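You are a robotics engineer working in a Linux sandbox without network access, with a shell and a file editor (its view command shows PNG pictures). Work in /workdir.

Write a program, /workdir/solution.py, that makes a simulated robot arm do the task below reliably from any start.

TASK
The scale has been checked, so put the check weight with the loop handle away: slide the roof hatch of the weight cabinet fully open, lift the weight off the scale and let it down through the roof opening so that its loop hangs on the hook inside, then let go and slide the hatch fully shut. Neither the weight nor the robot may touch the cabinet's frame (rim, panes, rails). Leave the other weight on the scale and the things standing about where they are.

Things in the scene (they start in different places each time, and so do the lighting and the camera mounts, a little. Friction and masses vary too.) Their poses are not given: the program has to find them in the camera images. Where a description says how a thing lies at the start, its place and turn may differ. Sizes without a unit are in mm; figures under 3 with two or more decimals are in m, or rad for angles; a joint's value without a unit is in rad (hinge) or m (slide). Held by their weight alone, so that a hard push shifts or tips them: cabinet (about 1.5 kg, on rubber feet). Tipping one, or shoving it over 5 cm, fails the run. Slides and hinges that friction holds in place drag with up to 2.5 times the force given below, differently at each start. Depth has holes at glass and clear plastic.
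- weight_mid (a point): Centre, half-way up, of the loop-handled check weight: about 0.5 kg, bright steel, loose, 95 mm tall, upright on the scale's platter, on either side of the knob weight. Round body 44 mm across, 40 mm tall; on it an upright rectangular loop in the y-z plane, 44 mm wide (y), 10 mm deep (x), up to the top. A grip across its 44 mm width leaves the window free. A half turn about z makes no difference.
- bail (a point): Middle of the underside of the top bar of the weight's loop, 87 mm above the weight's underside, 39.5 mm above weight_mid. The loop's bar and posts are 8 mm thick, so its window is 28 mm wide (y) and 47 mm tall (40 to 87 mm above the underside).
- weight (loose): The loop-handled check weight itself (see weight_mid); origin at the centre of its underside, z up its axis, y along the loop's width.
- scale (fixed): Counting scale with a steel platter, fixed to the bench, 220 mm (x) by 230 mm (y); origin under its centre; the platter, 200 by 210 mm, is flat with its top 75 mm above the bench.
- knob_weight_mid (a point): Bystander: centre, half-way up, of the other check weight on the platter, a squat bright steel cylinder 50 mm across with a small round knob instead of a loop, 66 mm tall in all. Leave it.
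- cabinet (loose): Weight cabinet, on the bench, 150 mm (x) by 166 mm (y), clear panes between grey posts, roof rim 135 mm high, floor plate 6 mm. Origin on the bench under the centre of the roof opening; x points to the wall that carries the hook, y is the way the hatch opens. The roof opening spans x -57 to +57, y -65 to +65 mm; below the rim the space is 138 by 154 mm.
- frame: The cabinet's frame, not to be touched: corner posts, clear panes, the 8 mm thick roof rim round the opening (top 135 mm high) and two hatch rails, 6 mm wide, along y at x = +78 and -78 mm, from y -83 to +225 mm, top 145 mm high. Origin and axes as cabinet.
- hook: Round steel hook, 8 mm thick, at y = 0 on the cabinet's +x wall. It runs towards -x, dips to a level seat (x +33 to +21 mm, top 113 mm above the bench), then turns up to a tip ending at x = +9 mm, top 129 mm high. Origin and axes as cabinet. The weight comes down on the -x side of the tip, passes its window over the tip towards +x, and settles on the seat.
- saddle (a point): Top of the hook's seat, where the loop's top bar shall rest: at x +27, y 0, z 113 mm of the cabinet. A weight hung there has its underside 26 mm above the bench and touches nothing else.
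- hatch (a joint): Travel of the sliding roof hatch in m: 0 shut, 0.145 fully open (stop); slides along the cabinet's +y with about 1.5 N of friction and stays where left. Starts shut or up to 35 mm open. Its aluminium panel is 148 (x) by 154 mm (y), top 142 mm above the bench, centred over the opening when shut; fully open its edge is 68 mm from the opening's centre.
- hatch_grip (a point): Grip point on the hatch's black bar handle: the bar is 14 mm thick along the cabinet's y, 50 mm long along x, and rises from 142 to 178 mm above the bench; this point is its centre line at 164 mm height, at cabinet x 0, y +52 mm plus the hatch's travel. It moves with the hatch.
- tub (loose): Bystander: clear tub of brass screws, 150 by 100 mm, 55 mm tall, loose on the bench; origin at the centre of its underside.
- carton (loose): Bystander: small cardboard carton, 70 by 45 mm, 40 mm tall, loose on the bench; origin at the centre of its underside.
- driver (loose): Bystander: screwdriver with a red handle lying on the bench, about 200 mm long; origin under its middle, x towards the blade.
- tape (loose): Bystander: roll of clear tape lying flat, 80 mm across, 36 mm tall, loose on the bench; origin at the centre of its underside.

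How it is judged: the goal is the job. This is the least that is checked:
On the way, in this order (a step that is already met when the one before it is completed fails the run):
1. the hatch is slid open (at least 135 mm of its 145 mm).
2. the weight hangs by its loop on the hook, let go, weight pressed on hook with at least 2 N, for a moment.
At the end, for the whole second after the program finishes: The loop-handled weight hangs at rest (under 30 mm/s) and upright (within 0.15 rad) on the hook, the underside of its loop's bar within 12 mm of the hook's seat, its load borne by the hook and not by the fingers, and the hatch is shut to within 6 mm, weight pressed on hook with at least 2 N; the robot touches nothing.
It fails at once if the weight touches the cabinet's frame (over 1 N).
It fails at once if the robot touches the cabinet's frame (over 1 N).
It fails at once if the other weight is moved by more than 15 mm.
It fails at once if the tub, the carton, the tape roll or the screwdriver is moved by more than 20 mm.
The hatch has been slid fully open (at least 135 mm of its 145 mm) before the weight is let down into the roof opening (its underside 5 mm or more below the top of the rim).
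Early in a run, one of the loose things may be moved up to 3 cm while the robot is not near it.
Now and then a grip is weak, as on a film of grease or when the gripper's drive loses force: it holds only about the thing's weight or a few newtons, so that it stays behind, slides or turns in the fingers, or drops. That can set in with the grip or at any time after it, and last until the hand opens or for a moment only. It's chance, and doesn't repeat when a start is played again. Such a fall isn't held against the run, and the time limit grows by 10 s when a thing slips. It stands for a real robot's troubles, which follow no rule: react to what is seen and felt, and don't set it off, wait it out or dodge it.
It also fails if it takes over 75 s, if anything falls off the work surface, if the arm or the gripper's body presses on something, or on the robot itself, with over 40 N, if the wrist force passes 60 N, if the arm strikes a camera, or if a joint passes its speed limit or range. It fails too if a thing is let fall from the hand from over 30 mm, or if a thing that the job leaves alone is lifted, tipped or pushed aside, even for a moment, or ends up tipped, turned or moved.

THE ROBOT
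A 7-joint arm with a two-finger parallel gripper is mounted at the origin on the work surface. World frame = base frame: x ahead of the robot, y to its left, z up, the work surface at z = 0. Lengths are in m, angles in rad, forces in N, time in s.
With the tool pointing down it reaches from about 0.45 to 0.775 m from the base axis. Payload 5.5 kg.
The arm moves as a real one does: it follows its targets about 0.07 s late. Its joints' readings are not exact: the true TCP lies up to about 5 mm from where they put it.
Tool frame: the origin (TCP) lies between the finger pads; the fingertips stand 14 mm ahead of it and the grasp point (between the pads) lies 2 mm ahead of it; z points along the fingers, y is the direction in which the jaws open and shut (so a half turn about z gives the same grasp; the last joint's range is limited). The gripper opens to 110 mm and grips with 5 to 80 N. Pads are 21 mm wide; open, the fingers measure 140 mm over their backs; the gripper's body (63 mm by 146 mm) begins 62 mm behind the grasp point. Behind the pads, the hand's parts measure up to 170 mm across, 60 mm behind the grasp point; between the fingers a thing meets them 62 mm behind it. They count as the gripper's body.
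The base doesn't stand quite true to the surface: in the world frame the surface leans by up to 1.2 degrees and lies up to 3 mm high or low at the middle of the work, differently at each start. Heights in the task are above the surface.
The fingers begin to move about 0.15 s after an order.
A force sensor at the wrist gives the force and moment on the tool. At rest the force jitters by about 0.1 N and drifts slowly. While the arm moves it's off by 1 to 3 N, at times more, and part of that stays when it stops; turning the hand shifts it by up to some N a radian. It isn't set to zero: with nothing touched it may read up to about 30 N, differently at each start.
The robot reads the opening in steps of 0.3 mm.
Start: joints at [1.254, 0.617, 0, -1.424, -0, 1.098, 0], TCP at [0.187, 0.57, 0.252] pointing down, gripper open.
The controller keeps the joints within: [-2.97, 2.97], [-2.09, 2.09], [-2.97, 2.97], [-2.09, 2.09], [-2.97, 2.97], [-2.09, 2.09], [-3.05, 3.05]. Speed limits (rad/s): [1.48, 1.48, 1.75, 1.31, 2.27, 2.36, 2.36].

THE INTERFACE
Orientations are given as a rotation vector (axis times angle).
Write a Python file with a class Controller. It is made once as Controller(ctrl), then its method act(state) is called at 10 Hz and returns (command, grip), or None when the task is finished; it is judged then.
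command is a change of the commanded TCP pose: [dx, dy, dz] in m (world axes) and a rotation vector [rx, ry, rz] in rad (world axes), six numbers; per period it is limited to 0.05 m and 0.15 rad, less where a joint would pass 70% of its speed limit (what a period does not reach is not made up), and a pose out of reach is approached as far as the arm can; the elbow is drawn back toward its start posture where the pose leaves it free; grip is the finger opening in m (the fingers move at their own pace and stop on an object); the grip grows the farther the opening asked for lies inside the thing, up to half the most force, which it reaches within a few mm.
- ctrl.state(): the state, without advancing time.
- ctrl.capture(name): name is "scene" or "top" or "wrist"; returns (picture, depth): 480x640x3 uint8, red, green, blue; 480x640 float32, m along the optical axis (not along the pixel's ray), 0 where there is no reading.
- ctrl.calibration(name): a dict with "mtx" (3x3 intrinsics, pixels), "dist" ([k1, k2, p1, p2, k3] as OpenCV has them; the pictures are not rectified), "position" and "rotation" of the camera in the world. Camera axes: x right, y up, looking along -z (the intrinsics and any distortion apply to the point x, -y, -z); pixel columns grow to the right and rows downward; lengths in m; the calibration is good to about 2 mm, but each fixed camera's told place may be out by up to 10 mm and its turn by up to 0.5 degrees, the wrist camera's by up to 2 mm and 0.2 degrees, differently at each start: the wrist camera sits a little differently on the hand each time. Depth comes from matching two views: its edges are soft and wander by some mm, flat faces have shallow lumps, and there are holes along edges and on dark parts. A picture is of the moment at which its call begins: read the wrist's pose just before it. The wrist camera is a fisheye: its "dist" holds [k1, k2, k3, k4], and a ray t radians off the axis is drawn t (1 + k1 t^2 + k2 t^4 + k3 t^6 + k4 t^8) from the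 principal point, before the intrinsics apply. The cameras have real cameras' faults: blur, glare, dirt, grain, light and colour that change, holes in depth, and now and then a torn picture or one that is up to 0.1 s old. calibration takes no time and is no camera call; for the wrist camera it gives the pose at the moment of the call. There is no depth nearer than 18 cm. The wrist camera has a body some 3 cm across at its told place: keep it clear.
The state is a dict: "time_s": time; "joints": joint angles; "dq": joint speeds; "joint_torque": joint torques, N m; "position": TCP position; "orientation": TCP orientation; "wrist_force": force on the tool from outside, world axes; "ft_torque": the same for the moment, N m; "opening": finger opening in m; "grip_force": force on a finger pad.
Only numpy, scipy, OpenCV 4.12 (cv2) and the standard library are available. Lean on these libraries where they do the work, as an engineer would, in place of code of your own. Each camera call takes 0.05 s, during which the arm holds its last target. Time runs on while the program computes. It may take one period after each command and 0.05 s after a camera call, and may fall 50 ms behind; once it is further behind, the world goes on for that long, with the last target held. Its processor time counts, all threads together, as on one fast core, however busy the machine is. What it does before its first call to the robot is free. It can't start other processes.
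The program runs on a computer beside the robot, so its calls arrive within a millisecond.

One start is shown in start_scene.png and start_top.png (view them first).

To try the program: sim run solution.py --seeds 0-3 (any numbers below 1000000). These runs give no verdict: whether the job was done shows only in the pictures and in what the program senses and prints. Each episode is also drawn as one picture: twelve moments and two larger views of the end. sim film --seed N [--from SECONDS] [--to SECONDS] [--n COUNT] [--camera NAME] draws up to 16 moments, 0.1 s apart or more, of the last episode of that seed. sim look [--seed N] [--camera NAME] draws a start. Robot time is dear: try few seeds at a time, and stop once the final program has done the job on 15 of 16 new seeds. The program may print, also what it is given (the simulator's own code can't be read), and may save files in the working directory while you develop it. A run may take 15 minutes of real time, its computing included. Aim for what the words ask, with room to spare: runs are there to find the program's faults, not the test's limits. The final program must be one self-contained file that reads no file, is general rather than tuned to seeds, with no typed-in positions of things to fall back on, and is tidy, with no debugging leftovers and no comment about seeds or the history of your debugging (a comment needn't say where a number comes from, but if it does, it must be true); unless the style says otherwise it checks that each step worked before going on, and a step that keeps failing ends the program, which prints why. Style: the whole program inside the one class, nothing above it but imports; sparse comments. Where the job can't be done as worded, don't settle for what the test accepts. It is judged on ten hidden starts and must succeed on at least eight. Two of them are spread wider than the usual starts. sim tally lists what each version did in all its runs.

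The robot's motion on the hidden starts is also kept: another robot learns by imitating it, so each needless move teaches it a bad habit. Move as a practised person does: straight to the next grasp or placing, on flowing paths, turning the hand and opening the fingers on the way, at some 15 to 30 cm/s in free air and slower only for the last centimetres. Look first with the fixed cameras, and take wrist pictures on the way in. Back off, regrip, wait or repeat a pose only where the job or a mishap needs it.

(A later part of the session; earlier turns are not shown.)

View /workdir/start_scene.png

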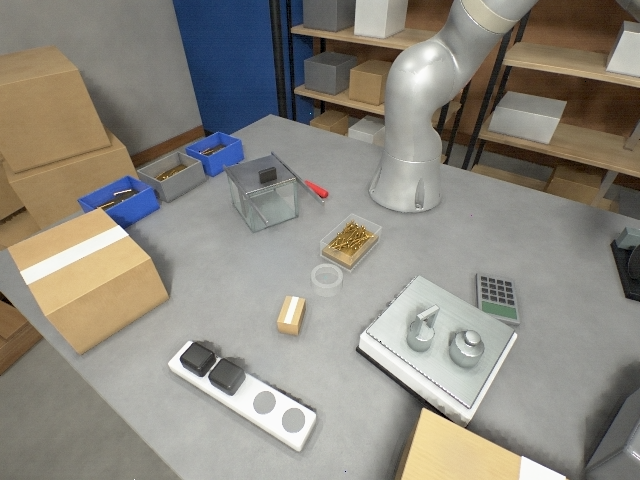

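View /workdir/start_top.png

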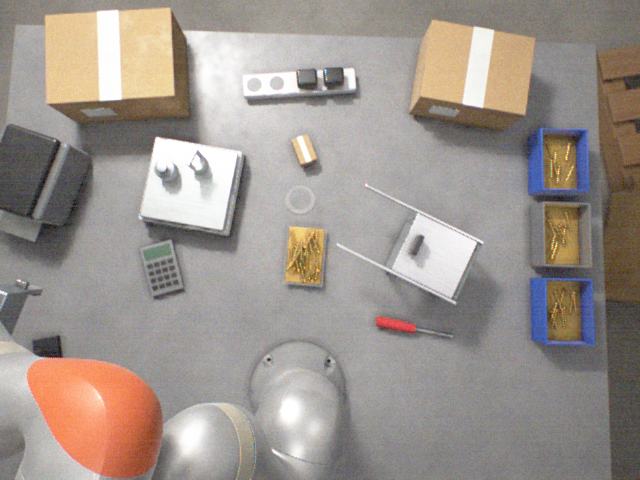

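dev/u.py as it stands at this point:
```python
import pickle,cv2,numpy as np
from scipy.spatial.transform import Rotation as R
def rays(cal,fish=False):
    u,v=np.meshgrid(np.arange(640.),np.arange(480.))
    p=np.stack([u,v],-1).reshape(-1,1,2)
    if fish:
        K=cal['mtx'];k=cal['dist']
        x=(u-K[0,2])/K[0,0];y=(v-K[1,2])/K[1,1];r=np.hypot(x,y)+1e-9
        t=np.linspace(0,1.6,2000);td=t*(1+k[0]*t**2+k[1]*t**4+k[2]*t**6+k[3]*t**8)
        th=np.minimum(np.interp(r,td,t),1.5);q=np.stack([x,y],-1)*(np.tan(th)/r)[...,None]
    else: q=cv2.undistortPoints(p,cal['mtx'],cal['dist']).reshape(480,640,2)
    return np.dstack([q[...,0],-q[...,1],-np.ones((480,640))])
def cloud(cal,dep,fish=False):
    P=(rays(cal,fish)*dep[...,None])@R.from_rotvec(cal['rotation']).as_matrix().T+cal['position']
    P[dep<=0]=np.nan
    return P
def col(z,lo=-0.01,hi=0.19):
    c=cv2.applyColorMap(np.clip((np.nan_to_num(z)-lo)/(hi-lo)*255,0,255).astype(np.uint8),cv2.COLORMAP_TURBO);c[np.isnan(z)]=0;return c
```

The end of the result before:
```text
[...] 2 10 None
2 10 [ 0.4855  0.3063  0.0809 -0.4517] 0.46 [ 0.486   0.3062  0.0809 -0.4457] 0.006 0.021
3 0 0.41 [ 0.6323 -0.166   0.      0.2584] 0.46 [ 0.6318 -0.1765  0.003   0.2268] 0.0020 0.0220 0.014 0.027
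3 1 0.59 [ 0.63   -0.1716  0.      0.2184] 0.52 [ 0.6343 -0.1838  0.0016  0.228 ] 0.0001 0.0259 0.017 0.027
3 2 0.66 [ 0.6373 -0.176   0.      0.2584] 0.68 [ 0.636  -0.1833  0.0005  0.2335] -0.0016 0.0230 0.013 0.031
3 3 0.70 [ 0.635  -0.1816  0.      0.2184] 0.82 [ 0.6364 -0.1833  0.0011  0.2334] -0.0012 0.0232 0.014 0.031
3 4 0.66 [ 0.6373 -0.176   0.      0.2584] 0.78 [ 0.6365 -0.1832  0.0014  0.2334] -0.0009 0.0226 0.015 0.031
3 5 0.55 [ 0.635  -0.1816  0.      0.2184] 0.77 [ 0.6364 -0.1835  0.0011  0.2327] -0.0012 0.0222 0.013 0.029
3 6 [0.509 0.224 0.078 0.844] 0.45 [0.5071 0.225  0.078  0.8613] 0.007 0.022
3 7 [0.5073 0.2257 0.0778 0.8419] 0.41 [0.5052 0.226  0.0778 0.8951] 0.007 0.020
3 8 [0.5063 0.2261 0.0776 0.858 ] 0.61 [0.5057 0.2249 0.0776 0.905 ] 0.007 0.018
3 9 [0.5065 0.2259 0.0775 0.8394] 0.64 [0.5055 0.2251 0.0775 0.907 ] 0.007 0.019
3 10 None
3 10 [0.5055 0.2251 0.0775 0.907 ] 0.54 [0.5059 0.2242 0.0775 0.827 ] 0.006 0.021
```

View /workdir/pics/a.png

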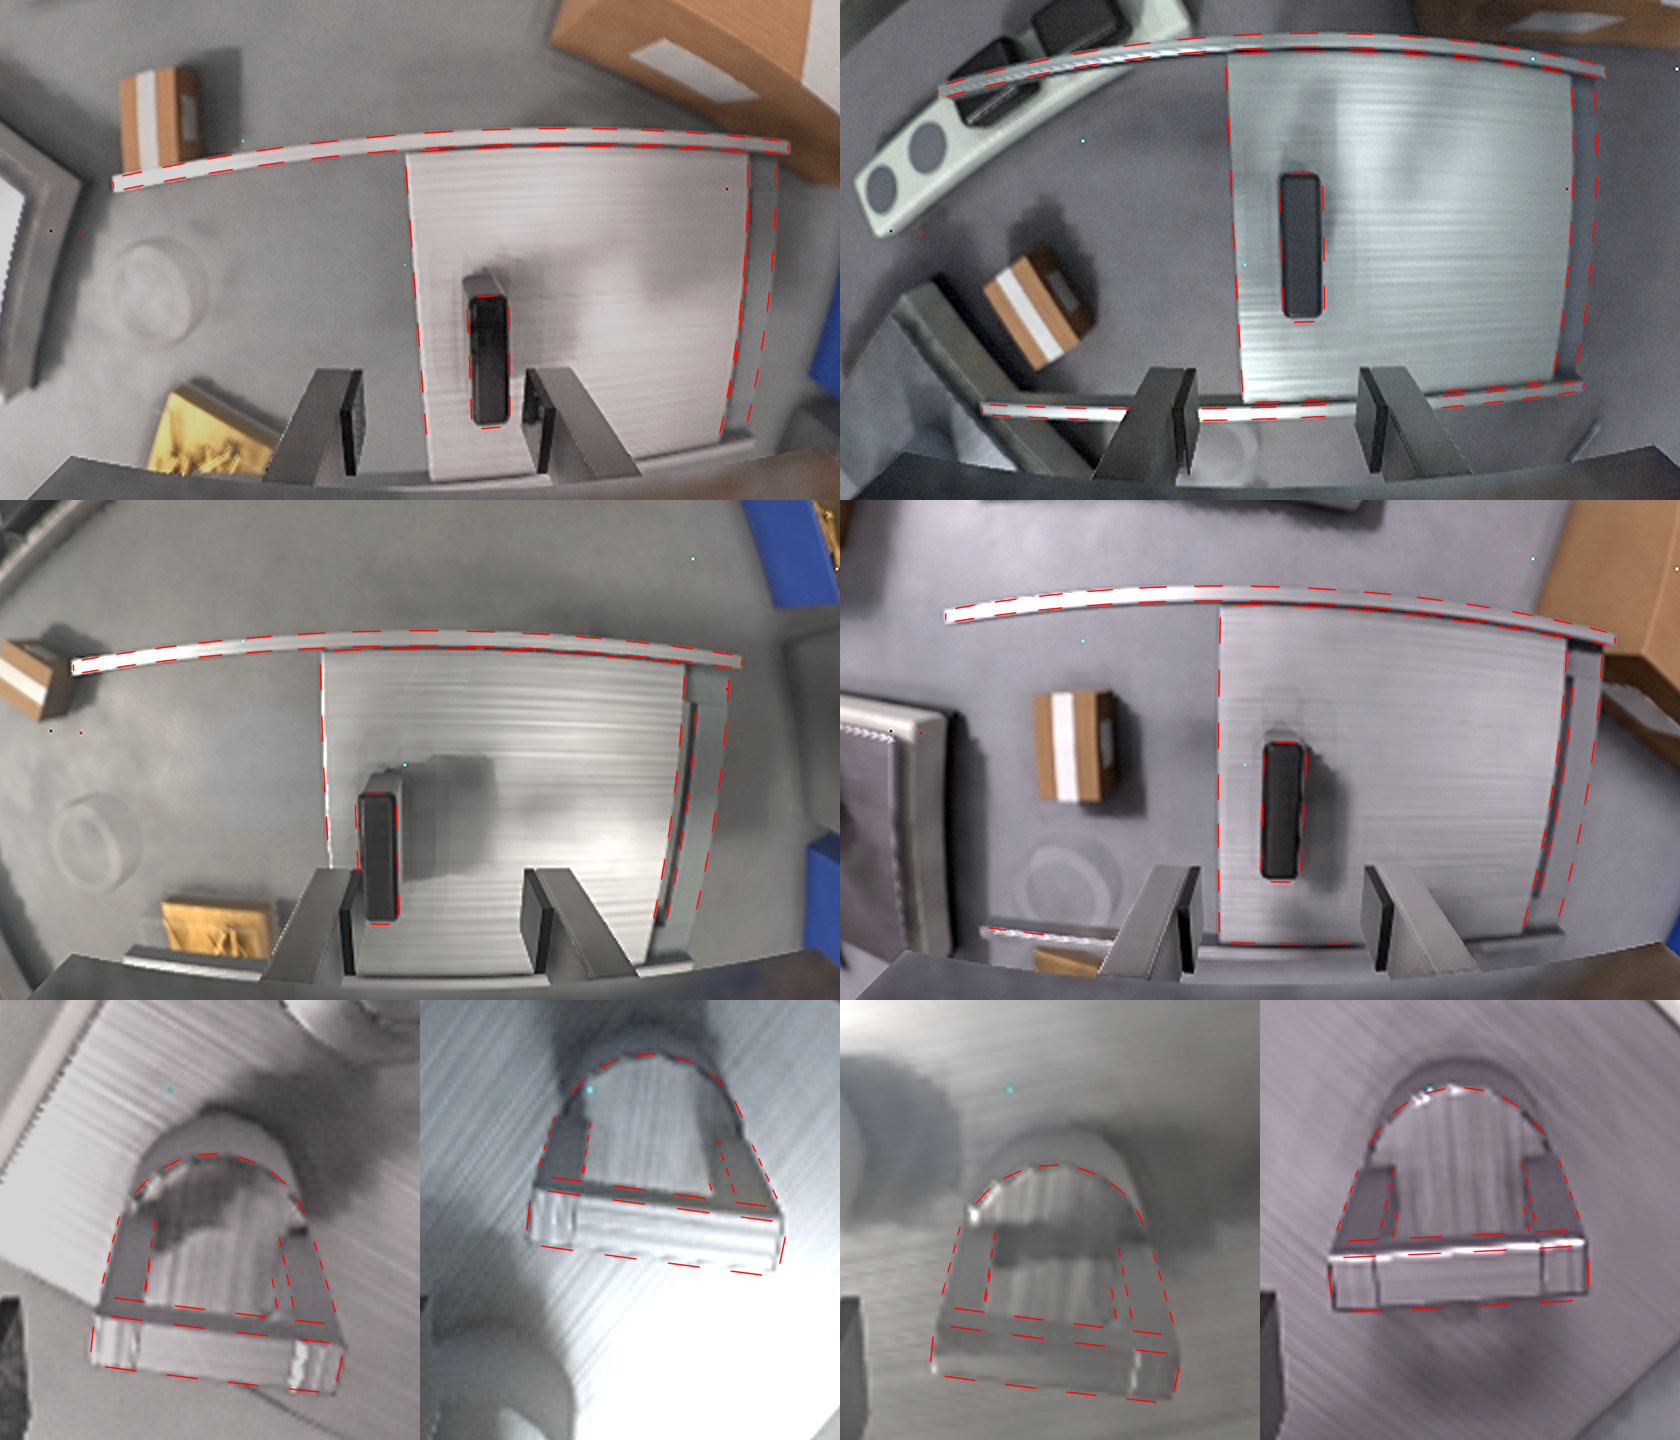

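```bash
cd /workdir; cat > dev/top.py <<'E'
    """Opens the hatch, hangs the loop-handled weight on the hook and shuts the hatch.

    A spot is [x, y, z, yaw]: a world position and a turn about the bench's normal. The hand's spot is
    its TCP; the wrist camera is on the side that its yaw points to.
    """

    PLATTER = 0.075
    GRIP_HEIGHT = 0.075
    OPEN, SHUT = 0.144, 0.0005
    CRUISE = 0.28
    SPEED, ACCELERATION, DT = 0.28, 0.55, 0.1

    class Failure(Exception):
        pass

    def __init__(self, ctrl):
        cv2.setNumThreads(1)
        self.build_models()
        self.ctrl, self.rays = ctrl, {}
        self.state = ctrl.state()
        self.rotation = Rot.from_rotvec(self.state["orientation"])
        ahead = self.rotation.apply([-1, 0, 0])
        self.hand = np.r_[self.state["position"], np.arctan2(ahead[1], ahead[0])]
        self.step, self.tilt, self.grip = np.zeros(4), np.eye(3), 0.11
        self.travel, self.held, self.carrying = 0.018, np.zeros(3), False
        self.script = self.job()

    def act(self, state):
        self.state = state
        try:
            target = next(self.script)
        except StopIteration:
            return None
        except self.Failure as failure:
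            print("Stopped:", failure)
            return None
        # The arm trails its target by 0.7 of a step; a larger gap is motion that the controller dropped.
        lost = state["position"] - (self.hand - 0.7 * self.step)[:3]
        if np.linalg.norm(lost) < 0.002 + 0.3 * np.linalg.norm(self.step[:3]):
            lost = np.zeros(3)
        if np.linalg.norm(self.step) < 1e-5 and abs(state["dq"]).max() < 0.01:
            self.rotation = Rot.from_rotvec(state["orientation"])
        wanted = Rot.from_matrix(self.tilt @ self.turn(target[3], np.pi))
        twist = (wanted * self.rotation.inv()).as_rotvec()
        twist[:2] = np.clip(twist[:2], -0.004, 0.004)
        self.rotation = Rot.from_rotvec(twist) * self.rotation
        self.step, self.hand = target - self.hand, target
        return np.r_[self.step[:3] - 0.3 * lost, twist], self.grip

E
cat > dev/task.py <<'E'
    # ---------------------------------------------------------------- the job

    def job(self):
        self.survey()
        yield from self.slide_hatch(self.OPEN)
        for _ in range(5):
            if (yield from self.pick_weight()) and (yield from self.hang_weight()):
                break
            print("The weight slipped; looking for it.")
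            if (yield from self.recover_weight()):
                break
        else:
            raise self.Failure("the weight keeps slipping from the fingers")
        yield from self.slide_hatch(self.SHUT)
        yield from self.move(lambda: [self.way(self.hand, 0, 0, 0.05)])

    def survey(self):
        cabinet = weight = (0, None)
        for name in ("top", "scene", "top", "scene"):
            v = self.view(name)
            if v is None:
                continue
            self.tilt = v.tilt
            for found, best in ((self.find_cabinet(v, (0.53, 0), (0.26, 0.6), np.arange(-3.1, 3.15, 0.1), 0.007), cabinet),
                                (self.find_weight(v), weight)):
                pass
            break
        self.cabinet = self.track(self.to_world(v, self.find_cabinet(v, (0.53, 0), (0.26, 0.6), np.arange(-3.1, 3.15, 0.1), 0.007)[1]))
E
cat > dev/task.py <<'E'
    # ---------------------------------------------------------------- the job

    def job(self):
        self.survey()
        yield from self.slide_hatch(self.OPEN)
        for _ in range(5):
            if (yield from self.pick_weight()) and (yield from self.hang_weight()):
                break
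            print("The weight slipped; looking for it.")
            if (yield from self.recover_weight()):
                break
        else:
            raise self.Failure("the weight keeps slipping from the fingers")
        yield from self.slide_hatch(self.SHUT)
        yield from self.move(lambda: [self.way(self.hand_at_start, 0, 0, 0.05)])

    def survey(self):
        self.cabinet = self.weight = None
        for name in ("top", "scene") * 3:
            v = self.view(name)
            if v is None:
                continue
            if self.cabinet is None:
                score, spot = self.find_cabinet(v, (0.53, 0), (0.26, 0.6), np.arange(-3.1, 3.15, 0.1), 0.007)
                if score > 0.5:
                    self.cabinet, self.tilt = self.track(v, spot), v.tilt
            if self.weight is None:
                score, spot = self.find_weight(v)
                if score > 0.04:
                    self.weight = self.track(v, spot)
            if self.cabinet and self.weight:
                self.weight.level = self.PLATTER
                return
        raise self.Failure("the fixed cameras do not show the cabinet and the weight")

    def slide_hatch(self, goal):
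        def handle(z, speed=self.SPEED, travel=None):
            return self.way(self.cabinet.spot, 0, 0.052 + (self.travel if travel is None else travel), z, speed)

        self.cabinet.spot[3] = self.near_turn(self.cabinet.spot[3], self.bearing(self.cabinet.spot), 2 * np.pi)
        for _ in range(3):
            inside = self.height(self.hand) < 0.16

            def route():
                if inside:
                    rise = 0.225 - self.height(self.hand_at_start)
                    return [self.way(self.hand_at_start, 0, 0, 0.5 * rise, 0.16), self.way(self.hand_at_start, 0, 0, rise),
                            handle(0.23), handle(0.19, 0.12), handle(0.166, 0.06)]
                return self.transit(handle(self.CRUISE)) + [handle(0.21, 0.14), handle(0.166, 0.06)]

            def tend(left):
                if left < 0.2:
                    self.grip = 0.045

            self.cabinet.sure = False
            looks = (0.2, 0.07) if inside else (0.26, 0.16, 0.1, 0.065)
            if (yield from self.move(route, self.see_cabinet, looks, self.cabinet, 0.035, tend)):
                yield from self.close(0.012)
                if 0.011 < self.state["opening"] < 0.018:
                    for _ in range(3):
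                        if not (yield from self.look_at_rest(self.see_cabinet)):
                            break
                        shift = goal - self.travel
                        if abs(shift) < 0.003:
                            yield from self.release(0.045)
                            return
                        yield from self.move(lambda: [self.way(self.hand_at_start, 0, 0.8 * shift, 0, 0.16),
                                                      self.way(self.hand_at_start, 0, shift, 0, 0.03)])
                        self.travel = goal
                yield from self.release(0.045)
            print("Lost the hatch's handle; trying again.")
            yield from self.back_off()
        raise self.Failure("the hatch cannot be slid")

    def pick_weight(self):
        w = self.weight
        middle = (self.bearing(w.spot) + self.cabinet.spot[3]) / 2
        w.spot[3] = self.near_turn(w.spot[3], middle, np.pi)
        w.sure = False

        def route():
            return self.transit(self.way(w.spot, 0, 0, self.CRUISE - w.level)) + [
                self.way(w.spot, 0, 0, 0.13, 0.14), self.way(w.spot, 0, 0, self.GRIP_HEIGHT + 0.002, 0.06)]

        def tend(left):
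            self.grip = 0.07

        if not (yield from self.move(route, self.see_weight, (0.25, 0.17, 0.115, 0.07), w, 0.042, tend)):
            return False
        yield from self.close(0.034)
        self.held = np.zeros(3)
        return self.holding()

    def hang_weight(self):
        def place(x, underside, speed):
            return self.way(self.cabinet.spot, x - self.held[0], 0,
                            underside + self.GRIP_HEIGHT + 0.002 - self.held[1], speed)

        def route():
            return self.transit(place(-0.025, 0.21, self.SPEED)) + [
                place(-0.025, 0.15, 0.14), place(-0.025, 0.075, 0.12), place(-0.025, 0.056, 0.08),
                place(-0.01, 0.056, 0.08), place(0.015, 0.055, 0.08), place(0.027, 0.054, 0.06),
                place(0.027, 0.04, 0.06), place(0.027, 0.029, 0.03)]

        def look():
            v = self.view("wrist")
            if v is not None:
                self.see_held(v)
                self.see_cabinet(v)

        self.cabinet.sure, self.carrying = False, True
        arrived = yield from self.move(route, look, (0.31, 0.24, 0.2), self.cabinet, 0.165, lambda left: not self.holding())
        self.carrying = False
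        if not arrived:
            return False
        yield self.hand
        loaded = self.state["wrist_force"][2]
        for _ in range(14):
            yield self.way(self.hand, 0, 0, -0.0007)[:4]
            if self.state["wrist_force"][2] - loaded > 3:
                break
        yield from self.release(0.064)
        return True

    def recover_weight(self):
        yield from self.release(0.07)
        yield from self.back_off()
        return False

    # ---------------------------------------------------------------- hand and arm

    def holding(self):
        return 0.04 < self.state["opening"] < 0.05

    def close(self, opening):
        self.grip = opening
        for tick in range(10):
            before = self.state["opening"]
            yield self.hand
            if tick >= 2 and (self.state["grip_force"] > 30 or abs(self.state["opening"] - before) < 0.001):
                return

    def release(self, opening):
        clear = min(self.state["opening"] + 0.006, opening - 0.001)
        self.grip = opening
        for _ in range(10):
            yield self.hand
            if self.state["opening"] > clear:
                return

    def back_off(self):
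        rise = self.CRUISE - self.height(self.hand)
        if rise > 0.005:
            yield from self.move(lambda: [self.way(self.hand_at_start, 0, 0, rise, 0.2)])

    def look_at_rest(self, see):
        for _ in range(4):
            if np.linalg.norm(self.step) > 1e-4:
                yield self.hand
            if see():
                return True
            yield self.hand
        return False

    def way(self, spot, x, y, z, speed=SPEED):
        """A waypoint: a spot shifted along its own axes, and the speed allowed there."""
        return np.r_[spot[:3] + self.tilt @ self.turn(spot[3]) @ [x, y, z], spot[3], speed]

    def height(self, spot):
        return (spot[:3] - self.cabinet.spot[:3]) @ self.tilt[:, 2]

    @staticmethod
    def bearing(spot):
        return np.arctan2(spot[1], spot[0])

    @staticmethod
    def near_turn(yaw, near, period):
        return near + (yaw - near + period / 2) % period - period / 2

    def transit(self, over):
        """Waypoints up from the start and across to a point, keeping away from the robot's base."""
        start, points = self.hand_at_start, []
        rise = self.height(over) - self.height(start)
        if self.start_is_low:
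            points = [self.way(start, 0, 0, 0.5 * rise, 0.18), self.way(start, 0, 0, rise)]
        first = points[-1] if points else np.r_[start, self.SPEED]
        for share in (0.25, 0.75):
            p = first + share * (over - first)
            least = min(0.52, np.hypot(*first[:2]), np.hypot(*over[:2]))
            p[:2] *= max(1, least / np.hypot(*p[:2]))
            points.append(p)
        return points + [over]

    def path(self, points):
        """Samples of a rounded path, the distance along it, and the speed allowed at each."""
        n, degree = len(points), min(2, len(points) - 1)
        knots = np.r_[[0] * degree, np.arange(n - degree + 1), [n - degree] * degree]
        p = BSpline(knots, points, degree)(np.linspace(0, n - degree, 30 * n))
        d = np.diff(p[:, :4], axis=0) * [1, 1, 1, 0.08]
        ds = np.linalg.norm(d, axis=1) + 1e-9
        bend = np.linalg.norm(np.gradient(d / ds[:, None], axis=0), axis=1) / ds
        reach = np.hypot(np.hypot(p[:, 0], p[:, 1]), p[:, 2] - 0.09)
        elbow = np.arccos(np.clip((reach ** 2 - 0.42 ** 2 - 0.4 ** 2) / (2 * 0.42 * 0.4), -1, 0.99))
        wrist = p[:, 3] - np.arctan2(p[:, 1], p[:, 0])
        speed = np.min([p[1:, 4], np.sqrt(0.7 / (bend + 1e-6)), 0.75 * ds / (abs(np.diff(elbow)) + 1e-9),
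                        1.2 * ds / (np.maximum(abs(np.diff(wrist)), abs(np.diff(p[:, 3]))) + 1e-9)], axis=0)
        s = np.r_[0, np.cumsum(ds)]
        energy = np.r_[speed, 0] ** 2 + 2 * self.ACCELERATION * s
        return p[:, :4], s, np.sqrt(np.maximum(np.minimum.accumulate(energy[::-1])[::-1] - 2 * self.ACCELERATION * s, 0))

    def move(self, route, look=None, looks=(), track=None, gate=0.0, tend=None):
        """Follow route(), which may change as pictures come in at the distances to go given in looks.

        The last stretch, gate, is entered only once track is sure. tend(left) may stop the move.
        """
        self.hand_at_start = self.hand.copy()
        self.start_is_low = self.height(self.hand) < 0.22
        points, looks = None, list(looks)
        index, speed, patience = 0.0, 0.0, 8
        while True:
            wanted = np.array([np.r_[self.hand_at_start, self.SPEED], *route()])
            points = wanted if points is None else points + 0.5 * (wanted - points)
            p, s, limit = self.path(points)
            samples = np.arange(len(s))
            at = np.interp(index, samples, s)
            wait = track is not None and (not track.sure or abs(wanted - points)[-1, :3].max() > 0.004)
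            stop = max(s[-1] - gate, at) if wait else s[-1]
            for _ in range(10):
                speed = min(speed + self.ACCELERATION * self.DT / 10, max(np.interp(at, s, limit), 0.01),
                            np.sqrt(4 * self.ACCELERATION * (stop - at)))
                at = min(at + speed * self.DT / 10, stop)
            index, left = np.interp(at, s, samples), s[-1] - at
            yield np.array([np.interp(index, samples, column) for column in p.T])
            if tend and tend(left):
                return False
            if left < 1e-6 and not wait and abs(wanted - points)[-1, :3].max() < 0.0005:
                return True
            due = bool(looks) and left < looks[0]
            looks = [d for d in looks if d <= left]
            if not due and not looks and track is not None and not track.sure:
                due, patience = True, patience - 1
                if patience < 0:
                    return False
            if due:
                look()

    # ---------------------------------------------------------------- estimates

    def track(self, v, spot):
        return SimpleNamespace(spot=self.to_world(v, spot), spread=np.diag([0.03, 0.03, 0.02, 0.2]) ** 2, sure=False)

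    def fuse(self, track, v, spot, error):
        """Kalman update. A picture may be late, so it counts for less along the hand's motion."""
        noise = np.diag(error) ** 2 + np.outer(v.blur, v.blur)
        surprise = self.to_world(v, spot) - track.spot
        track.spread = track.spread + np.diag(error) ** 2 / 2
        agrees = surprise @ np.linalg.solve(track.spread + noise, surprise) < 20
        track.sure = agrees and np.trace(track.spread[:2, :2]) < 0.02 ** 2
        if not agrees:
            track.spread = track.spread + np.diag([0.03, 0.03, 0.003, 0.1]) ** 2
        gain = track.spread @ np.linalg.inv(track.spread + noise)
        track.spot = track.spot + gain @ surprise
        track.spread = track.spread - gain @ track.spread

    def see_cabinet(self, v=None):
        v = v or self.view("wrist")
        if v is None:
            return False
        guess = self.to_bench(v, self.cabinet.spot) * [1, 1, 0, 1]
        score = 0
        if np.trace(self.cabinet.spread[:2, :2]) < 0.02 ** 2:
            score, spot, travel = self.fit_cabinet(v, guess, self.travel, 0.008, 0.012)
        if score < 0.55:
            _, rough = self.find_cabinet(v, guess[:2] + 0.06 * self.turn(guess[3])[:2, 1], (0.055, 0.055),
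                                         guess[3] + np.linspace(-0.2, 0.2, 11), 0.005)
            again = self.fit_cabinet(v, rough, self.travel, 0.011, 0.02)
            if again[0] > score:
                score, spot, travel = again
        if score < 0.45:
            self.cabinet.sure = False
            return False
        self.tilt, self.travel = self.tilt if self.carrying else v.tilt, travel
        self.fuse(self.cabinet, v, spot, np.array([0.001, 0.001, 0.0015, 0.005]) * (0.8 / score) ** 2)
        return True

    def see_weight(self):
        v, w = self.view("wrist"), self.weight
        if v is None:
            return False
        guess = self.to_bench(v, w.spot)
        guess[2] = w.level
        rough = self.find_bar(self.cloud(v, 1), guess, 0.06, 0.012) if v.t[2] - w.level > 0.28 else None
        score, spot, _ = self.fit_weight(v, guess if rough is None else rough, [0.005, 0.008, 1e-6, 0.12, 1e-6], [[0, 1, 3]])
        if score > 0.38:
            self.fuse(w, v, spot, np.array([0.001, 0.001, 0.001, 0.04]))
        elif rough is not None:
            self.fuse(w, v, rough, np.array([0.003, 0.003, 0.001, 0.06]))
        return score > 0.38 or rough is not None

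    def see_held(self, v):
        """Where the weight sits in the fingers: ahead, up and pitch."""
        R = self.turn(np.arctan2(-v.hand_R[1, 0], -v.hand_R[0, 0]))
        centred = v.hand_t - [0, 0, self.GRIP_HEIGHT + 0.002]
        guess = np.r_[centred + R @ [self.held[0], 0, self.held[1]], np.arctan2(R[1, 0], R[0, 0])]
        score, spot, pitch = self.fit_weight(v, guess, [0.005, 0.003, 0.015, 1e-6, 0.12], [[0, 2, 4], [1]], self.held[2])
        self.seen_held = score, (spot[:3] - centred) @ R, pitch

E
cat > dev/dbg.py <<'E'

import pickle, time
_C = Controller
class Controller(_C):
    def __init__(s, ctrl):
        s.log=[]; s.pics=[]; s.ev=[]; s.cpu=0
        super().__init__(ctrl)
    def act(s, st):
        t=time.process_time()
        try: r=super().act(st)
        except Exception:
            import traceback; print(traceback.format_exc()); r=None
        s.log.append((st,s.hand.copy(),s.grip,time.process_time()-t))
        if r is None:
            for n in ('wrist','scene'): s.view(n)
            fn='/workdir/d/run_%d.pkl'%(time.time_ns()%10**12); print(fn)
            pickle.dump(dict(log=s.log,pics=s.pics,ev=s.ev),open(fn,'wb'))
        return r
    def levelled(s,name,state,cal,img,dep):
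        s.pics.append((name,state,cal,img,dep,s.step.copy())); return super().levelled(name,state,cal,img,dep)
def _wrap(n):
    def f(s,*a,**k):
        r=getattr(_C,n)(s,*a,**k)
        x=r
        if n=='fuse': x=(s.to_world(a[1],a[2]),a[0].spot.copy(),a[0].sure)
        if n=='see_held': x=(getattr(s,'seen_held',None),s.held.copy())
        s.ev.append((s.state['time_s'],len(s.pics)-1,n,x,getattr(s,'_last',None) if n.startswith('fit') else None)); return r
    setattr(Controller,n,f)
for _n in ['fit_cabinet','fit_weight','fuse','see_held','find_cabinet','find_weight']: _wrap(_n)
def _fe(s,v,model,seen,*a):
    r=_C.fit_edges(s,v,model,seen,*a); s._last=s.project(v,model(r[1])[seen]); return r
Controller.fit_edges=_fe
E
cat > dev/go.sh <<'E'
cd /workdir
cat dev/head.py dev/top.py dev/task.py dev/percep.py > solution.py
cat solution.py dev/dbg.py $2 > dev/run.py
sim run dev/run.py --seeds $1 > dev/l; grep -v 'drawn\|run_.*pkl' dev/l
python3 - <<'P'
import re,os
for l in open('dev/l'):
    m=re.match(r'seed (\d+):',l)
    if m: s=m[1]
    m=re.search(r'/workdir/d/run_\d+.pkl',l)
    if m: os.rename(m[0],f'd/r{s}.pkl')
P
E
cat > dev/show.py <<'E'
from u import *
import sys
np.set_printoptions(precision=4,suppress=True,linewidth=220,legacy='1.25')
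d=pickle.load(open(f'd/r{sys.argv[1]}.pkl','rb')); a,b=(float(sys.argv[2]),float(sys.argv[3])) if len(sys.argv)>3 else (0,99)
f0=d['log'][0][0]['wrist_force'];m0=d['log'][0][0]['ft_torque']; out=[]
def fm(x):
    if isinstance(x,tuple): return ' '.join(fm(y) for y in x)
    return '%.4f'%x if isinstance(x,float) else str(x)
if 'e' not in sys.argv[4:]:
  last=None
  for st,h,g,c in d['log']:
    v=0 if last is None else np.linalg.norm(h[:3]-last[:3])*10; 
    out.append((st['time_s']+.001,'%.2f %s v%.2f e%s F%s M%s g%.3f o%.4f gf%.0f c%d'%(st['time_s'],h,v,((st['position']-(h if last is None else last)[:3])*1000).round(1),(st['wrist_force']-f0).round(1),(st['ft_torque']-m0).round(2),g,st['opening'],st['grip_force'],c*1000))); last=h
for t,k,n,x,_ in d['ev']: out.append((t,'   %.2f #%d %s %s'%(t,k,n,fm(x))))
for t,s in sorted(out,key=lambda x:x[0]):
    if a<=t<=b: print(s)
E
bash dev/go.sh 0; python3 dev/show.py 0 2.5 40; tail -2 dev/l
```

```text
seed 0: stopped at 10.02 s: the force at the wrist passed 60 N (10.02 s)
  peaks (forces smoothed over 0.04 s; joint_speed as a share of its limit): {'wrist_N': 67.1, 'joint_speed': 0.4}
  printed:
    Lost the hatch's handle; trying again.
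1 run
seed 0 drawn, picture: /workdir/pics/film_13_0.png
1 run
Traceback (most recent call last):
  File "/workdir/dev/show.py", line 4, in <module>
    d=pickle.load(open(f'd/r{sys.argv[1]}.pkl','rb')); a,b=(float(sys.argv[2]),float(sys.argv[3])) if len(sys.argv)>3 else (0,99)
                  ~~~~^^^^^^^^^^^^^^^^^^^^^^^^^^^^^^
FileNotFoundError: [Errno 2] No such file or directory: 'd/r0.pkl'
```

View /workdir/pics/film_13_0.png

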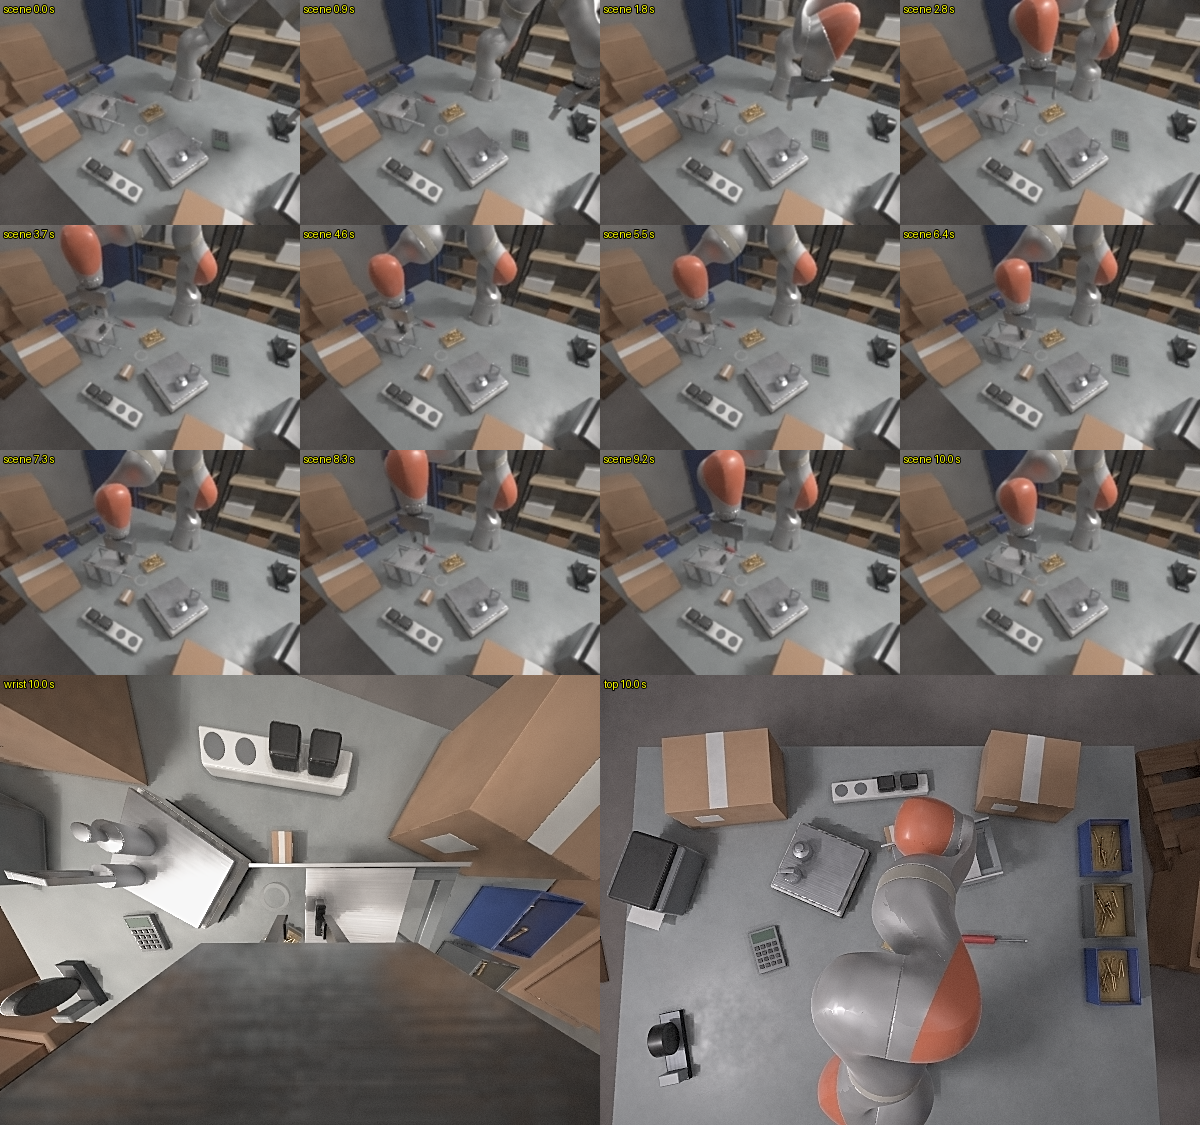

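```bash
cd /workdir; python3 - <<'E'
s=open('dev/dbg.py').read()
s=s.replace("s.cpu=0\n","s.n=[0,0,0]\n        fn='/workdir/d/run_%d.pkl'%(time.time_ns()%10**12); print(fn); s.f=open(fn,'wb')\n")
a=s.index("            fn='/workdir/d/run_%d.pkl'%(time.time_ns()%10**12); print(fn)\n            pickle"); b=s.index("        return r\n    def lev")
s=s[:a]+"        L=[s.log,s.pics,s.ev]; pickle.dump([x[k:] for x,k in zip(L,s.n)],s.f); s.f.flush(); s.n=[len(x) for x in L]\n"+s[b:]
open('dev/dbg.py','w').write(s)
open('dev/u.py','a').write('''
def load(seed):
    d=dict(log=[],pics=[],ev=[]); f=open(f'/workdir/d/r{seed}.pkl','rb')
    while True:
        try: x=pickle.load(f)
        except Exception: return d
        for k,y in zip(d,x): d[k]+=y
''')
E
sed -i "s/d=pickle.load(open(f'd\/r{sys.argv\[1\]}.pkl','rb'))/d=load(sys.argv[1])/" dev/show.py; bash dev/go.sh 0; python3 dev/show.py 0 2.5 12
```

```text
seed 0: stopped at 10.02 s: the force at the wrist passed 60 N (10.02 s)
  peaks (forces smoothed over 0.04 s; joint_speed as a share of its limit): {'wrist_N': 67.1, 'joint_speed': 0.4}
  printed:
    Lost the hatch's handle; trying again.
1 run
2.55 [ 0.5018 -0.0008  0.2812  0.4907] v0.28 e[-6.9 17.1 -0.8] F[ 0.4  0.  -0.2] M[ 0.05 -0.14 -0.02] g0.110 o0.1099 gf0 c1
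2.65 [ 0.5119 -0.0268  0.2825  0.4583] v0.28 e[-6.7 17.2 -0.8] F[ 0.8  0.  -0.1] M[ 0.07 -0.13 -0.03] g0.110 o0.1099 gf0 c0
2.75 [ 0.5216 -0.0529  0.2838  0.4253] v0.28 e[-6.5 17.3 -0.8] F[ 1.   0.9 -1. ] M[ 0.06 -0.15 -0.04] g0.110 o0.1099 gf0 c2
2.85 [ 0.5308 -0.0792  0.2851  0.3916] v0.28 e[-6.2 17.4 -0.8] F[ 0.8 -0.9  0.4] M[ 0.06 -0.16 -0.06] g0.110 o0.1099 gf0 c0
   2.95 #1 find_cabinet 0.6093 [ 0.5779 -0.2926  0.      0.2   ]
   2.95 #1 fit_cabinet 0.6608 [ 0.586  -0.3013  0.0015  0.2317] 0.0212
   2.95 #1 fuse [ 0.586  -0.3013 -0.0003  0.2317] [ 0.5853 -0.2993 -0.0003  0.2341] False
2.95 [ 0.5386 -0.1103  0.2815  0.3717] v0.32 e[-5.8 17.5 -0.8] F[1.  0.1 0.5] M[ 0.06 -0.15 -0.05] g0.110 o0.1099 gf0 c129
3.10 [ 0.5456 -0.1396  0.2801  0.3442] v0.30 e[-4.6 20.1  2.3] F[0.7 5.3 0.9] M[ 0.33 -0.13 -0.04] g0.110 o0.1099 gf0 c0
3.20 [ 0.5522 -0.1677  0.2786  0.3131] v0.29 e[-4.3 19.7  1.1] F[ 0.  -1.  -0.5] M[ 0.03 -0.16 -0.05] g0.045 o0.1099 gf0 c2
   3.30 #2 fit_cabinet 0.7196 [ 0.5873 -0.3028  0.0008  0.2338] 0.0210
   3.30 #2 fuse [ 0.5873 -0.3028 -0.0005  0.2338] [ 0.5867 -0.3018 -0.0003  0.2335] True
3.30 [ 0.559  -0.195   0.2753  0.2818] v0.28 e[-4.1 18.7  1. ] F[ 0.6 -0.8 -0.6] M[ 0.03 -0.17 -0.07] g0.045 o0.1099 gf0 c68
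3.45 [ 0.5643 -0.2158  0.2694  0.2569] v0.22 e[-4.  17.5  2.1] F[-0.3  3.5  1.3] M[ 0.28 -0.14 -0.05] g0.045 o0.0841 gf0 c0
3.55 [ 0.5677 -0.2291  0.2608  0.2406] v0.16 e[-3.3 14.   4. ] F[ 0.8 -1.9 -0.5] M[-0.01 -0.17 -0.06] g0.045 o0.0518 gf0 c2
   3.65 #3 fit_cabinet 0.7709 [ 0.587  -0.3021  0.0013  0.2307] 0.0183
   3.65 #3 fuse [ 0.587  -0.3021  0.0007  0.2307] [ 0.5872 -0.3031 -0.0001  0.2306] True
3.65 [ 0.5697 -0.2365  0.2503  0.2323] v0.13 e[-2.2  8.8  5.7] F[ 0.  -1.3 -0.2] M[-0.03 -0.19 -0.06] g0.045 o0.0460 gf0 c72
3.80 [ 0.5702 -0.2377  0.2359  0.2312] v0.14 e[-1.2  4.5  6.7] F[0.7 0.1 1.7] M[ 0.08 -0.17 -0.06] g0.045 o0.0450 gf0 c0
3.90 [ 0.5704 -0.2379  0.2189  0.2309] v0.17 e[-0.2  0.8  9.5] F[ 0.8 -1.7 -0.2] M[-0.02 -0.18 -0.06] g0.045 o0.0450 gf0 c0
   4.00 #4 fit_cabinet 0.8197 [ 0.5864 -0.3028  0.0006  0.2278] 0.0178
   4.00 #4 fuse [ 0.5864 -0.3028  0.0001  0.2278] [ 0.5867 -0.3028  0.      0.2292] True
4.00 [ 0.5703 -0.238   0.2049  0.23  ] v0.14 e[-0.   0.  11.2] F[-0.3  0.1  0.2] M[ 0.04 -0.18 -0.07] g0.045 o0.0450 gf0 c59
4.15 [ 0.5703 -0.2379  0.1932  0.2296] v0.12 e[ 0.1 -0.   8.9] F[ 0.7 -0.6  1.7] M[ 0.04 -0.19 -0.07] g0.045 o0.0450 gf0 c0
4.25 [ 0.5703 -0.2379  0.1836  0.2294] v0.10 e[ 0.  -0.   7.8] F[ 0.7 -0.9  0.1] M[ 0.03 -0.19 -0.06] g0.045 o0.0450 gf0 c0
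4.35 [ 0.5703 -0.2378  0.1756  0.2293] v0.08 e[ 0.  -0.1  6.4] F[ 0.3 -1.  -1.1] M[ 0.03 -0.16 -0.07] g0.045 o0.0450 gf0 c0
4.45 [ 0.5703 -0.2377  0.1692  0.2292] v0.06 e[-0.  -0.1  5.3] F[ 0.8 -0.1 -0.7] M[ 0.03 -0.18 -0.07] g0.045 o0.0450 gf0 c0
4.55 [ 0.5703 -0.2376  0.1671  0.2292] v0.02 e[-0.1 -0.1  4.3] F[ 0.8  0.2 -0.4] M[ 0.03 -0.18 -0.06] g0.045 o0.0450 gf0 c1
4.65 [ 0.5703 -0.2377  0.1671  0.2292] v0.00 e[-0.1  0.   1.4] F[ 0.3 -0.3 -0.9] M[ 0.02 -0.15 -0.07] g0.045 o0.0450 gf0 c1
4.75 [ 0.5703 -0.2377  0.1671  0.2292] v0.00 e[-0.1  0.  -0. ] F[ 0.3 -0.5 -0.1] M[ 0.03 -0.17 -0.06] g0.012 o0.0450 gf0 c1
4.85 [ 0.5703 -0.2377  0.1671  0.2292] v0.00 e[-0.  0. -0.] F[ 0.3 -0.5 -0.2] M[ 0.04 -0.18 -0.07] g0.012 o0.0450 gf0 c0
4.95 [ 0.5703 -0.2377  0.1671  0.2292] v0.00 e[-0. -0. -0.] F[ 0.3 -0.2 -0.1] M[ 0.03 -0.17 -0.06] g0.012 o0.0359 gf0 c1
5.05 [ 0.5703 -0.2377  0.1671  0.2292] v0.00 e[ 0. -0. -0.] F[ 1.6 -3.4 -1. ] M[-0.4  -0.32 -0.08] g0.012 o0.0153 gf1 c0
   5.15 #5 fit_cabinet 0.8093 [ 0.5863 -0.304   0.0007  0.2271] 0.0191
   5.15 #5 fuse [ 0.5863 -0.304   0.0004  0.2271] [ 0.5865 -0.3034  0.0002  0.228 ] True
5.15 [ 0.5696 -0.2347  0.1672  0.2292] v0.03 e[ 0.  -0.1  0. ] F[ 0.4 -1.3 -0.6] M[-0.3  -0.24 -0.21] g0.012 o0.0137 gf40 c63
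5.30 [ 0.5677 -0.2264  0.1673  0.2292] v0.09 e[ 0.5 -2.1 -0. ] F[ 2.  -3.2 -2.1] M[-0.55 -0.43 -0.18] g0.012 o0.0137 gf40 c0
5.40 [ 0.5645 -0.2127  0.1675  0.2292] v0.14 e[ 1.3 -5.7 -0.2] F[ 1.9 -3.4 -4.2] M[-0.56 -0.49 -0.16] g0.012 o0.0137 gf40 c0
5.50 [ 0.5601 -0.1937  0.1678  0.2292] v0.20 e[ 2.1 -9.2 -0.3] F[ 1.4 -4.5 -5. ] M[-0.62 -0.45 -0.16] g0.012 o0.0137 gf40 c0
5.60 [ 0.5555 -0.1741  0.1682  0.2292] v0.20 e[  2.9 -12.8  -0.4] F[ 0.7 -4.2 -6.1] M[-0.68 -0.28 -0.12] g0.012 o0.0137 gf40 c0
5.70 [ 0.5516 -0.1575  0.1684  0.2292] v0.17 e[  3.  -13.2  -0.5] F[ 1.2 -3.7 -8.7] M[-0.6  -0.32 -0.08] g0.012 o0.0137 gf40 c0
5.80 [ 0.5485 -0.144   0.1687  0.2292] v0.14 e[  2.5 -11.1  -0.5] F[ 1.2 -2.4 -9. ] M[-0.45 -0.29 -0.06] g0.012 o0.0137 gf40 c0
5.90 [ 0.546  -0.1334  0.1688  0.2292] v0.11 e[ 2.  -9.  -0.4] F[ 0.7 -3.2 -8.4] M[-0.34 -0.26 -0.07] g0.012 o0.0137 gf40 c0
6.00 [ 0.5441 -0.1255  0.169   0.2292] v0.08 e[ 1.5 -7.  -0.4] F[ 1.5 -1.  -8.7] M[-0.21 -0.23 -0.06] g0.012 o0.0137 gf40 c0
6.10 [ 0.5428 -0.1199  0.1691  0.2292] v0.06 e[ 1.1 -5.3 -0.4] F[ 0.9 -1.  -9.2] M[-0.18 -0.21 -0.06] g0.012 o0.0137 gf40 c0
6.20 [ 0.542  -0.1163  0.1691  0.2292] v0.04 e[ 0.7 -3.7 -0.3] F[ 0.9 -1.8 -9.1] M[-0.18 -0.22 -0.05] g0.012 o0.0137 gf40 c0
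6.30 [ 0.5419 -0.116   0.1691  0.2292] v0.00 e[ 0.4 -2.4 -0.3] F[ 0.4 -2.  -9.4] M[-0.15 -0.2  -0.06] g0.012 o0.0137 gf40 c1
6.40 [ 0.5419 -0.116   0.1691  0.2292] v0.00 e[-0.2 -0.3 -0.3] F[ 0.8 -1.8 -9.4] M[-0.18 -0.21 -0.07] g0.012 o0.0137 gf40 c0
   6.50 #6 fit_cabinet 0.5392 [ 0.5846 -0.2979  0.0001  0.2292] 0.1381
   6.50 #6 find_cabinet 0.2291 [ 0.5715 -0.2485  0.      0.228 ]
   6.50 #6 fit_cabinet 0.5004 [ 0.5722 -0.2444  0.0006  0.2289] 0.1725
   6.50 #6 fuse [ 0.5846 -0.2978 -0.0008  0.2292] [ 0.5858 -0.3013 -0.0002  0.2285] True
6.50 [ 0.5413 -0.1131  0.1692  0.2292] v0.03 e[-0.2 -0.  -0.3] F[ 1.1 -2.  -9.2] M[-0.21 -0.23 -0.06] g0.012 o0.0137 gf40 c138
6.65 [ 0.5406 -0.1103  0.1692  0.2292] v0.03 e[ 0.2 -2.  -0.3] F[ 1.3 -3.1 -9.7] M[-0.28 -0.31 -0.04] g0.012 o0.0137 gf40 c0
6.75 [ 0.5406 -0.1103  0.1692  0.2292] v0.00 e[ 0.3 -1.9 -0.3] F[ 0.9 -1.9 -9.1] M[-0.15 -0.34 -0.07] g0.012 o0.0137 gf40 c1
   6.85 #7 fit_cabinet 0.5219 [ 0.5834 -0.2911 -0.0003  0.2313] 0.1365
   6.85 #7 find_cabinet 0.2210 [ 0.5708 -0.2463  0.      0.2285]
   6.85 #7 fit_cabinet 0.5327 [ 0.5709 -0.2385  0.0005  0.2285] 0.1496
   6.85 #7 fuse [ 0.5709 -0.2385  0.0004  0.2285] [ 0.5709 -0.2389  0.0002  0.2285] False
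6.85 [ 0.5413 -0.1132  0.1692  0.2292] v0.03 e[-0.2 -0.1 -0.3] F[ 0.6 -1.4 -9.2] M[-0.09 -0.32 -0.09] g0.012 o0.0137 gf40 c128
7.00 [ 0.5419 -0.1157  0.1691  0.2292] v0.03 e[-0.7  2.1 -0.2] F[-1.3  3.  -5.9] M[ 0.63  0.01 -0.13] g0.012 o0.0137 gf40 c2
7.10 [ 0.5419 -0.1157  0.1691  0.2292] v0.00 e[-0.6  1.9 -0.2] F[-0.9  2.4 -5.5] M[ 0.56 -0.02 -0.11] g0.045 o0.0137 gf40 c0
7.20 [ 0.5419 -0.1157  0.1691  0.2292] v0.00 e[-0.3  0.2 -0.2] F[-0.5  2.  -5.8] M[ 0.54 -0.07 -0.09] g0.045 o0.0137 gf40 c0
7.30 [ 0.5419 -0.1158  0.1722  0.2292] v0.03 e[-0.1  0.  -0.1] F[ 0.6 -0.2 -0. ] M[ 0.03 -0.19 -0.06] g0.045 o0.0228 gf0 c0
7.40 [ 0.5419 -0.1159  0.1807  0.2292] v0.09 e[-0.1  0.  -2. ] F[ 0.4 -0.2 -0.2] M[ 0.02 -0.18 -0.06] g0.045 o0.0421 gf0 c1
7.50 [ 0.5418 -0.1162  0.1947  0.2292] v0.14 e[-0.1  0.1 -5.6] F[ 0.5 -0.1 -0.8] M[ 0.05 -0.19 -0.06] g0.045 o0.0447 gf0 c1
7.60 [ 0.5418 -0.1165  0.2142  0.2292] v0.20 e[-0.1  0.2 -9.3] F[ 0.6 -0.1 -1.5] M[ 0.04 -0.19 -0.05] g0.045 o0.0450 gf0 c2
7.70 [ 0.5418 -0.1169  0.2377  0.2292] v0.23 e[ -0.    0.2 -12.9] F[ 0.4  0.1 -1.7] M[ 0.05 -0.18 -0.06] g0.045 o0.0450 gf0 c0
7.80 [ 0.5417 -0.1173  0.2573  0.2292] v0.20 e[  0.1   0.3 -15.5] F[ 0.8  0.2 -0.7] M[ 0.04 -0.18 -0.06] g0.045 o0.0450 gf0 c0
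7.90 [ 0.5417 -0.1175  0.2714  0.2292] v0.14 e[  0.2   0.2 -13.1] F[0.6 0.5 0.8] M[ 0.04 -0.18 -0.06] g0.045 o0.0450 gf0 c0
8.00 [ 0.5417 -0.1177  0.2798  0.2292] v0.08 e[ 0.2  0.1 -9.4] F[-0.1 -0.5  0.7] M[ 0.04 -0.17 -0.06] g0.045 o0.0450 gf0 c0
8.10 [ 0.5417 -0.1177  0.2822  0.2292] v0.02 e[ 0.2  0.  -5.6] F[ 0.7 -0.   0.9] M[ 0.05 -0.19 -0.07] g0.045 o0.0450 gf0 c1
8.20 [ 0.5417 -0.1177  0.2823  0.2292] v0.00 e[ 0.1 -0.  -1.7] F[ 0.2 -0.4  0.8] M[ 0.04 -0.18 -0.06] g0.045 o0.0450 gf0 c2
8.30 [ 0.541  -0.1148  0.2824  0.2291] v0.03 e[ 0.1 -0.  -0. ] F[ 0.4 -0.5  0.3] M[ 0.04 -0.17 -0.07] g0.045 o0.0450 gf0 c2
   8.40 #8 fit_cabinet 0.6059 [ 0.5713 -0.2374  0.0012  0.2285] 0.1401
   8.40 #8 fuse [ 0.5713 -0.2374  0.001   0.2285] [ 0.5712 -0.238   0.0007  0.2285] True
8.40 [ 0.539  -0.1065  0.2826  0.2291] v0.08 e[ 0.5 -1.9 -0. ] F[ 0.1 -1.1  0.2] M[ 0.01 -0.17 -0.06] g0.045 o0.0450 gf0 c85
8.55 [ 0.5359 -0.093   0.2829  0.2289] v0.14 e[ 1.2 -5.3 -0.2] F[ 0.6 -1.6 -0.4] M[-0.03 -0.19 -0.06] g0.045 o0.0450 gf0 c0
   8.65 #9 fit_cabinet 0.5984 [ 0.5709 -0.2369  0.0013  0.2285] 0.1339
   8.65 #9 fuse [ 0.5709 -0.2368  0.001   0.2285] [ 0.5712 -0.2379  0.0008  0.2285] True
8.65 [ 0.5325 -0.0789  0.2834  0.2288] v0.15 e[ 2.1 -8.9 -0.3] F[ 0.6 -2.5 -0.7] M[-0.01 -0.18 -0.07] g0.045 o0.0450 gf0 c83
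8.80 [ 0.5304 -0.0699  0.2837  0.2286] v0.09 e[ 2.1 -9.1 -0.3] F[ 1.2 -2.1 -0.5] M[-0.08 -0.2  -0.06] g0.045 o0.0450 gf0 c0
8.90 [ 0.5295 -0.0657  0.2825  0.2286] v0.05 e[ 1.5 -6.  -0.2] F[ 0.2 -0.2 -0.4] M[ 0.08 -0.18 -0.07] g0.045 o0.0450 gf0 c0
9.00 [ 0.5289 -0.063   0.2745  0.2286] v0.09 e[ 0.7 -2.8  0.8] F[ 0.1 -0.2  0.6] M[ 0.07 -0.17 -0.06] g0.045 o0.0450 gf0 c1
9.10 [ 0.5286 -0.0615  0.2603  0.2285] v0.14 e[ 0.6 -1.8  5.3] F[ 0.  -0.3  0.8] M[ 0.05 -0.18 -0.06] g0.045 o0.0450 gf0 c2
   9.20 #10 fit_cabinet 0.5594 [ 0.5707 -0.2372  0.0014  0.2297] 0.1151
   9.20 #10 fuse [ 0.5707 -0.2372  0.0007  0.2297] [ 0.571  -0.2375  0.0009  0.2291] True
9.20 [ 0.5307 -0.07    0.2409  0.2288] v0.21 e[ 0.4 -1.   9.3] F[ 0.6 -0.9  0.6] M[ 0.04 -0.18 -0.07] g0.045 o0.0450 gf0 c91
9.35 [ 0.5317 -0.0742  0.2234  0.229 ] v0.18 e[-1.   5.5 12.4] F[1.1 1.  2.1] M[ 0.12 -0.19 -0.06] g0.045 o0.0450 gf0 c2
   9.45 #11 fit_cabinet 0.4990 [ 0.57   -0.2373  0.001   0.2274] 0.1143
   9.45 #11 find_cabinet 0.4744 [ 0.566  -0.2325  0.      0.2291]
   9.45 #11 fit_cabinet 0.5074 [ 0.5708 -0.2376  0.0004  0.2271] 0.0983
   9.45 #11 fuse [ 0.5708 -0.2376 -0.0002  0.2271] [ 0.5708 -0.2374  0.0007  0.2282] True
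9.45 [ 0.5342 -0.0843  0.209   0.2286] v0.18 e[-0.6  2.9 11.7] F[ 0.7 -0.9  0.3] M[-0.01 -0.18 -0.06] g0.045 o0.0450 gf0 c152
9.60 [ 0.5355 -0.0895  0.2044  0.2284] v0.07 e[-1.4  6.5  9. ] F[1.2 0.4 2.7] M[ 0.13 -0.17 -0.07] g0.045 o0.0450 gf0 c3
9.70 [ 0.5361 -0.092   0.2013  0.2283] v0.04 e[-1.   3.5  3.3] F[ 0.6 -1.1 -1.5] M[-0.02 -0.19 -0.06] g0.045 o0.0450 gf0 c1
9.80 [ 0.5364 -0.0932  0.1929  0.2282] v0.09 e[-0.5  1.7  2. ] F[ 0.5 -0.6 -0.2] M[ 0.01 -0.19 -0.06] g0.045 o0.0450 gf0 c0
9.90 [ 0.5366 -0.0936  0.1837  0.2282] v0.09 e[-0.1  0.7  5.5] F[-0.  -0.3  0.8] M[ 0.01 -0.19 -0.06] g0.045 o0.0450 gf0 c2
10.00 [ 0.5366 -0.0938  0.176   0.2282] v0.08 e[0.3 0.2 7.1] F[-14.3   4.8  64.5] M[-0.51  2.39 -0.39] g0.045 o0.0450 gf33 c0
```

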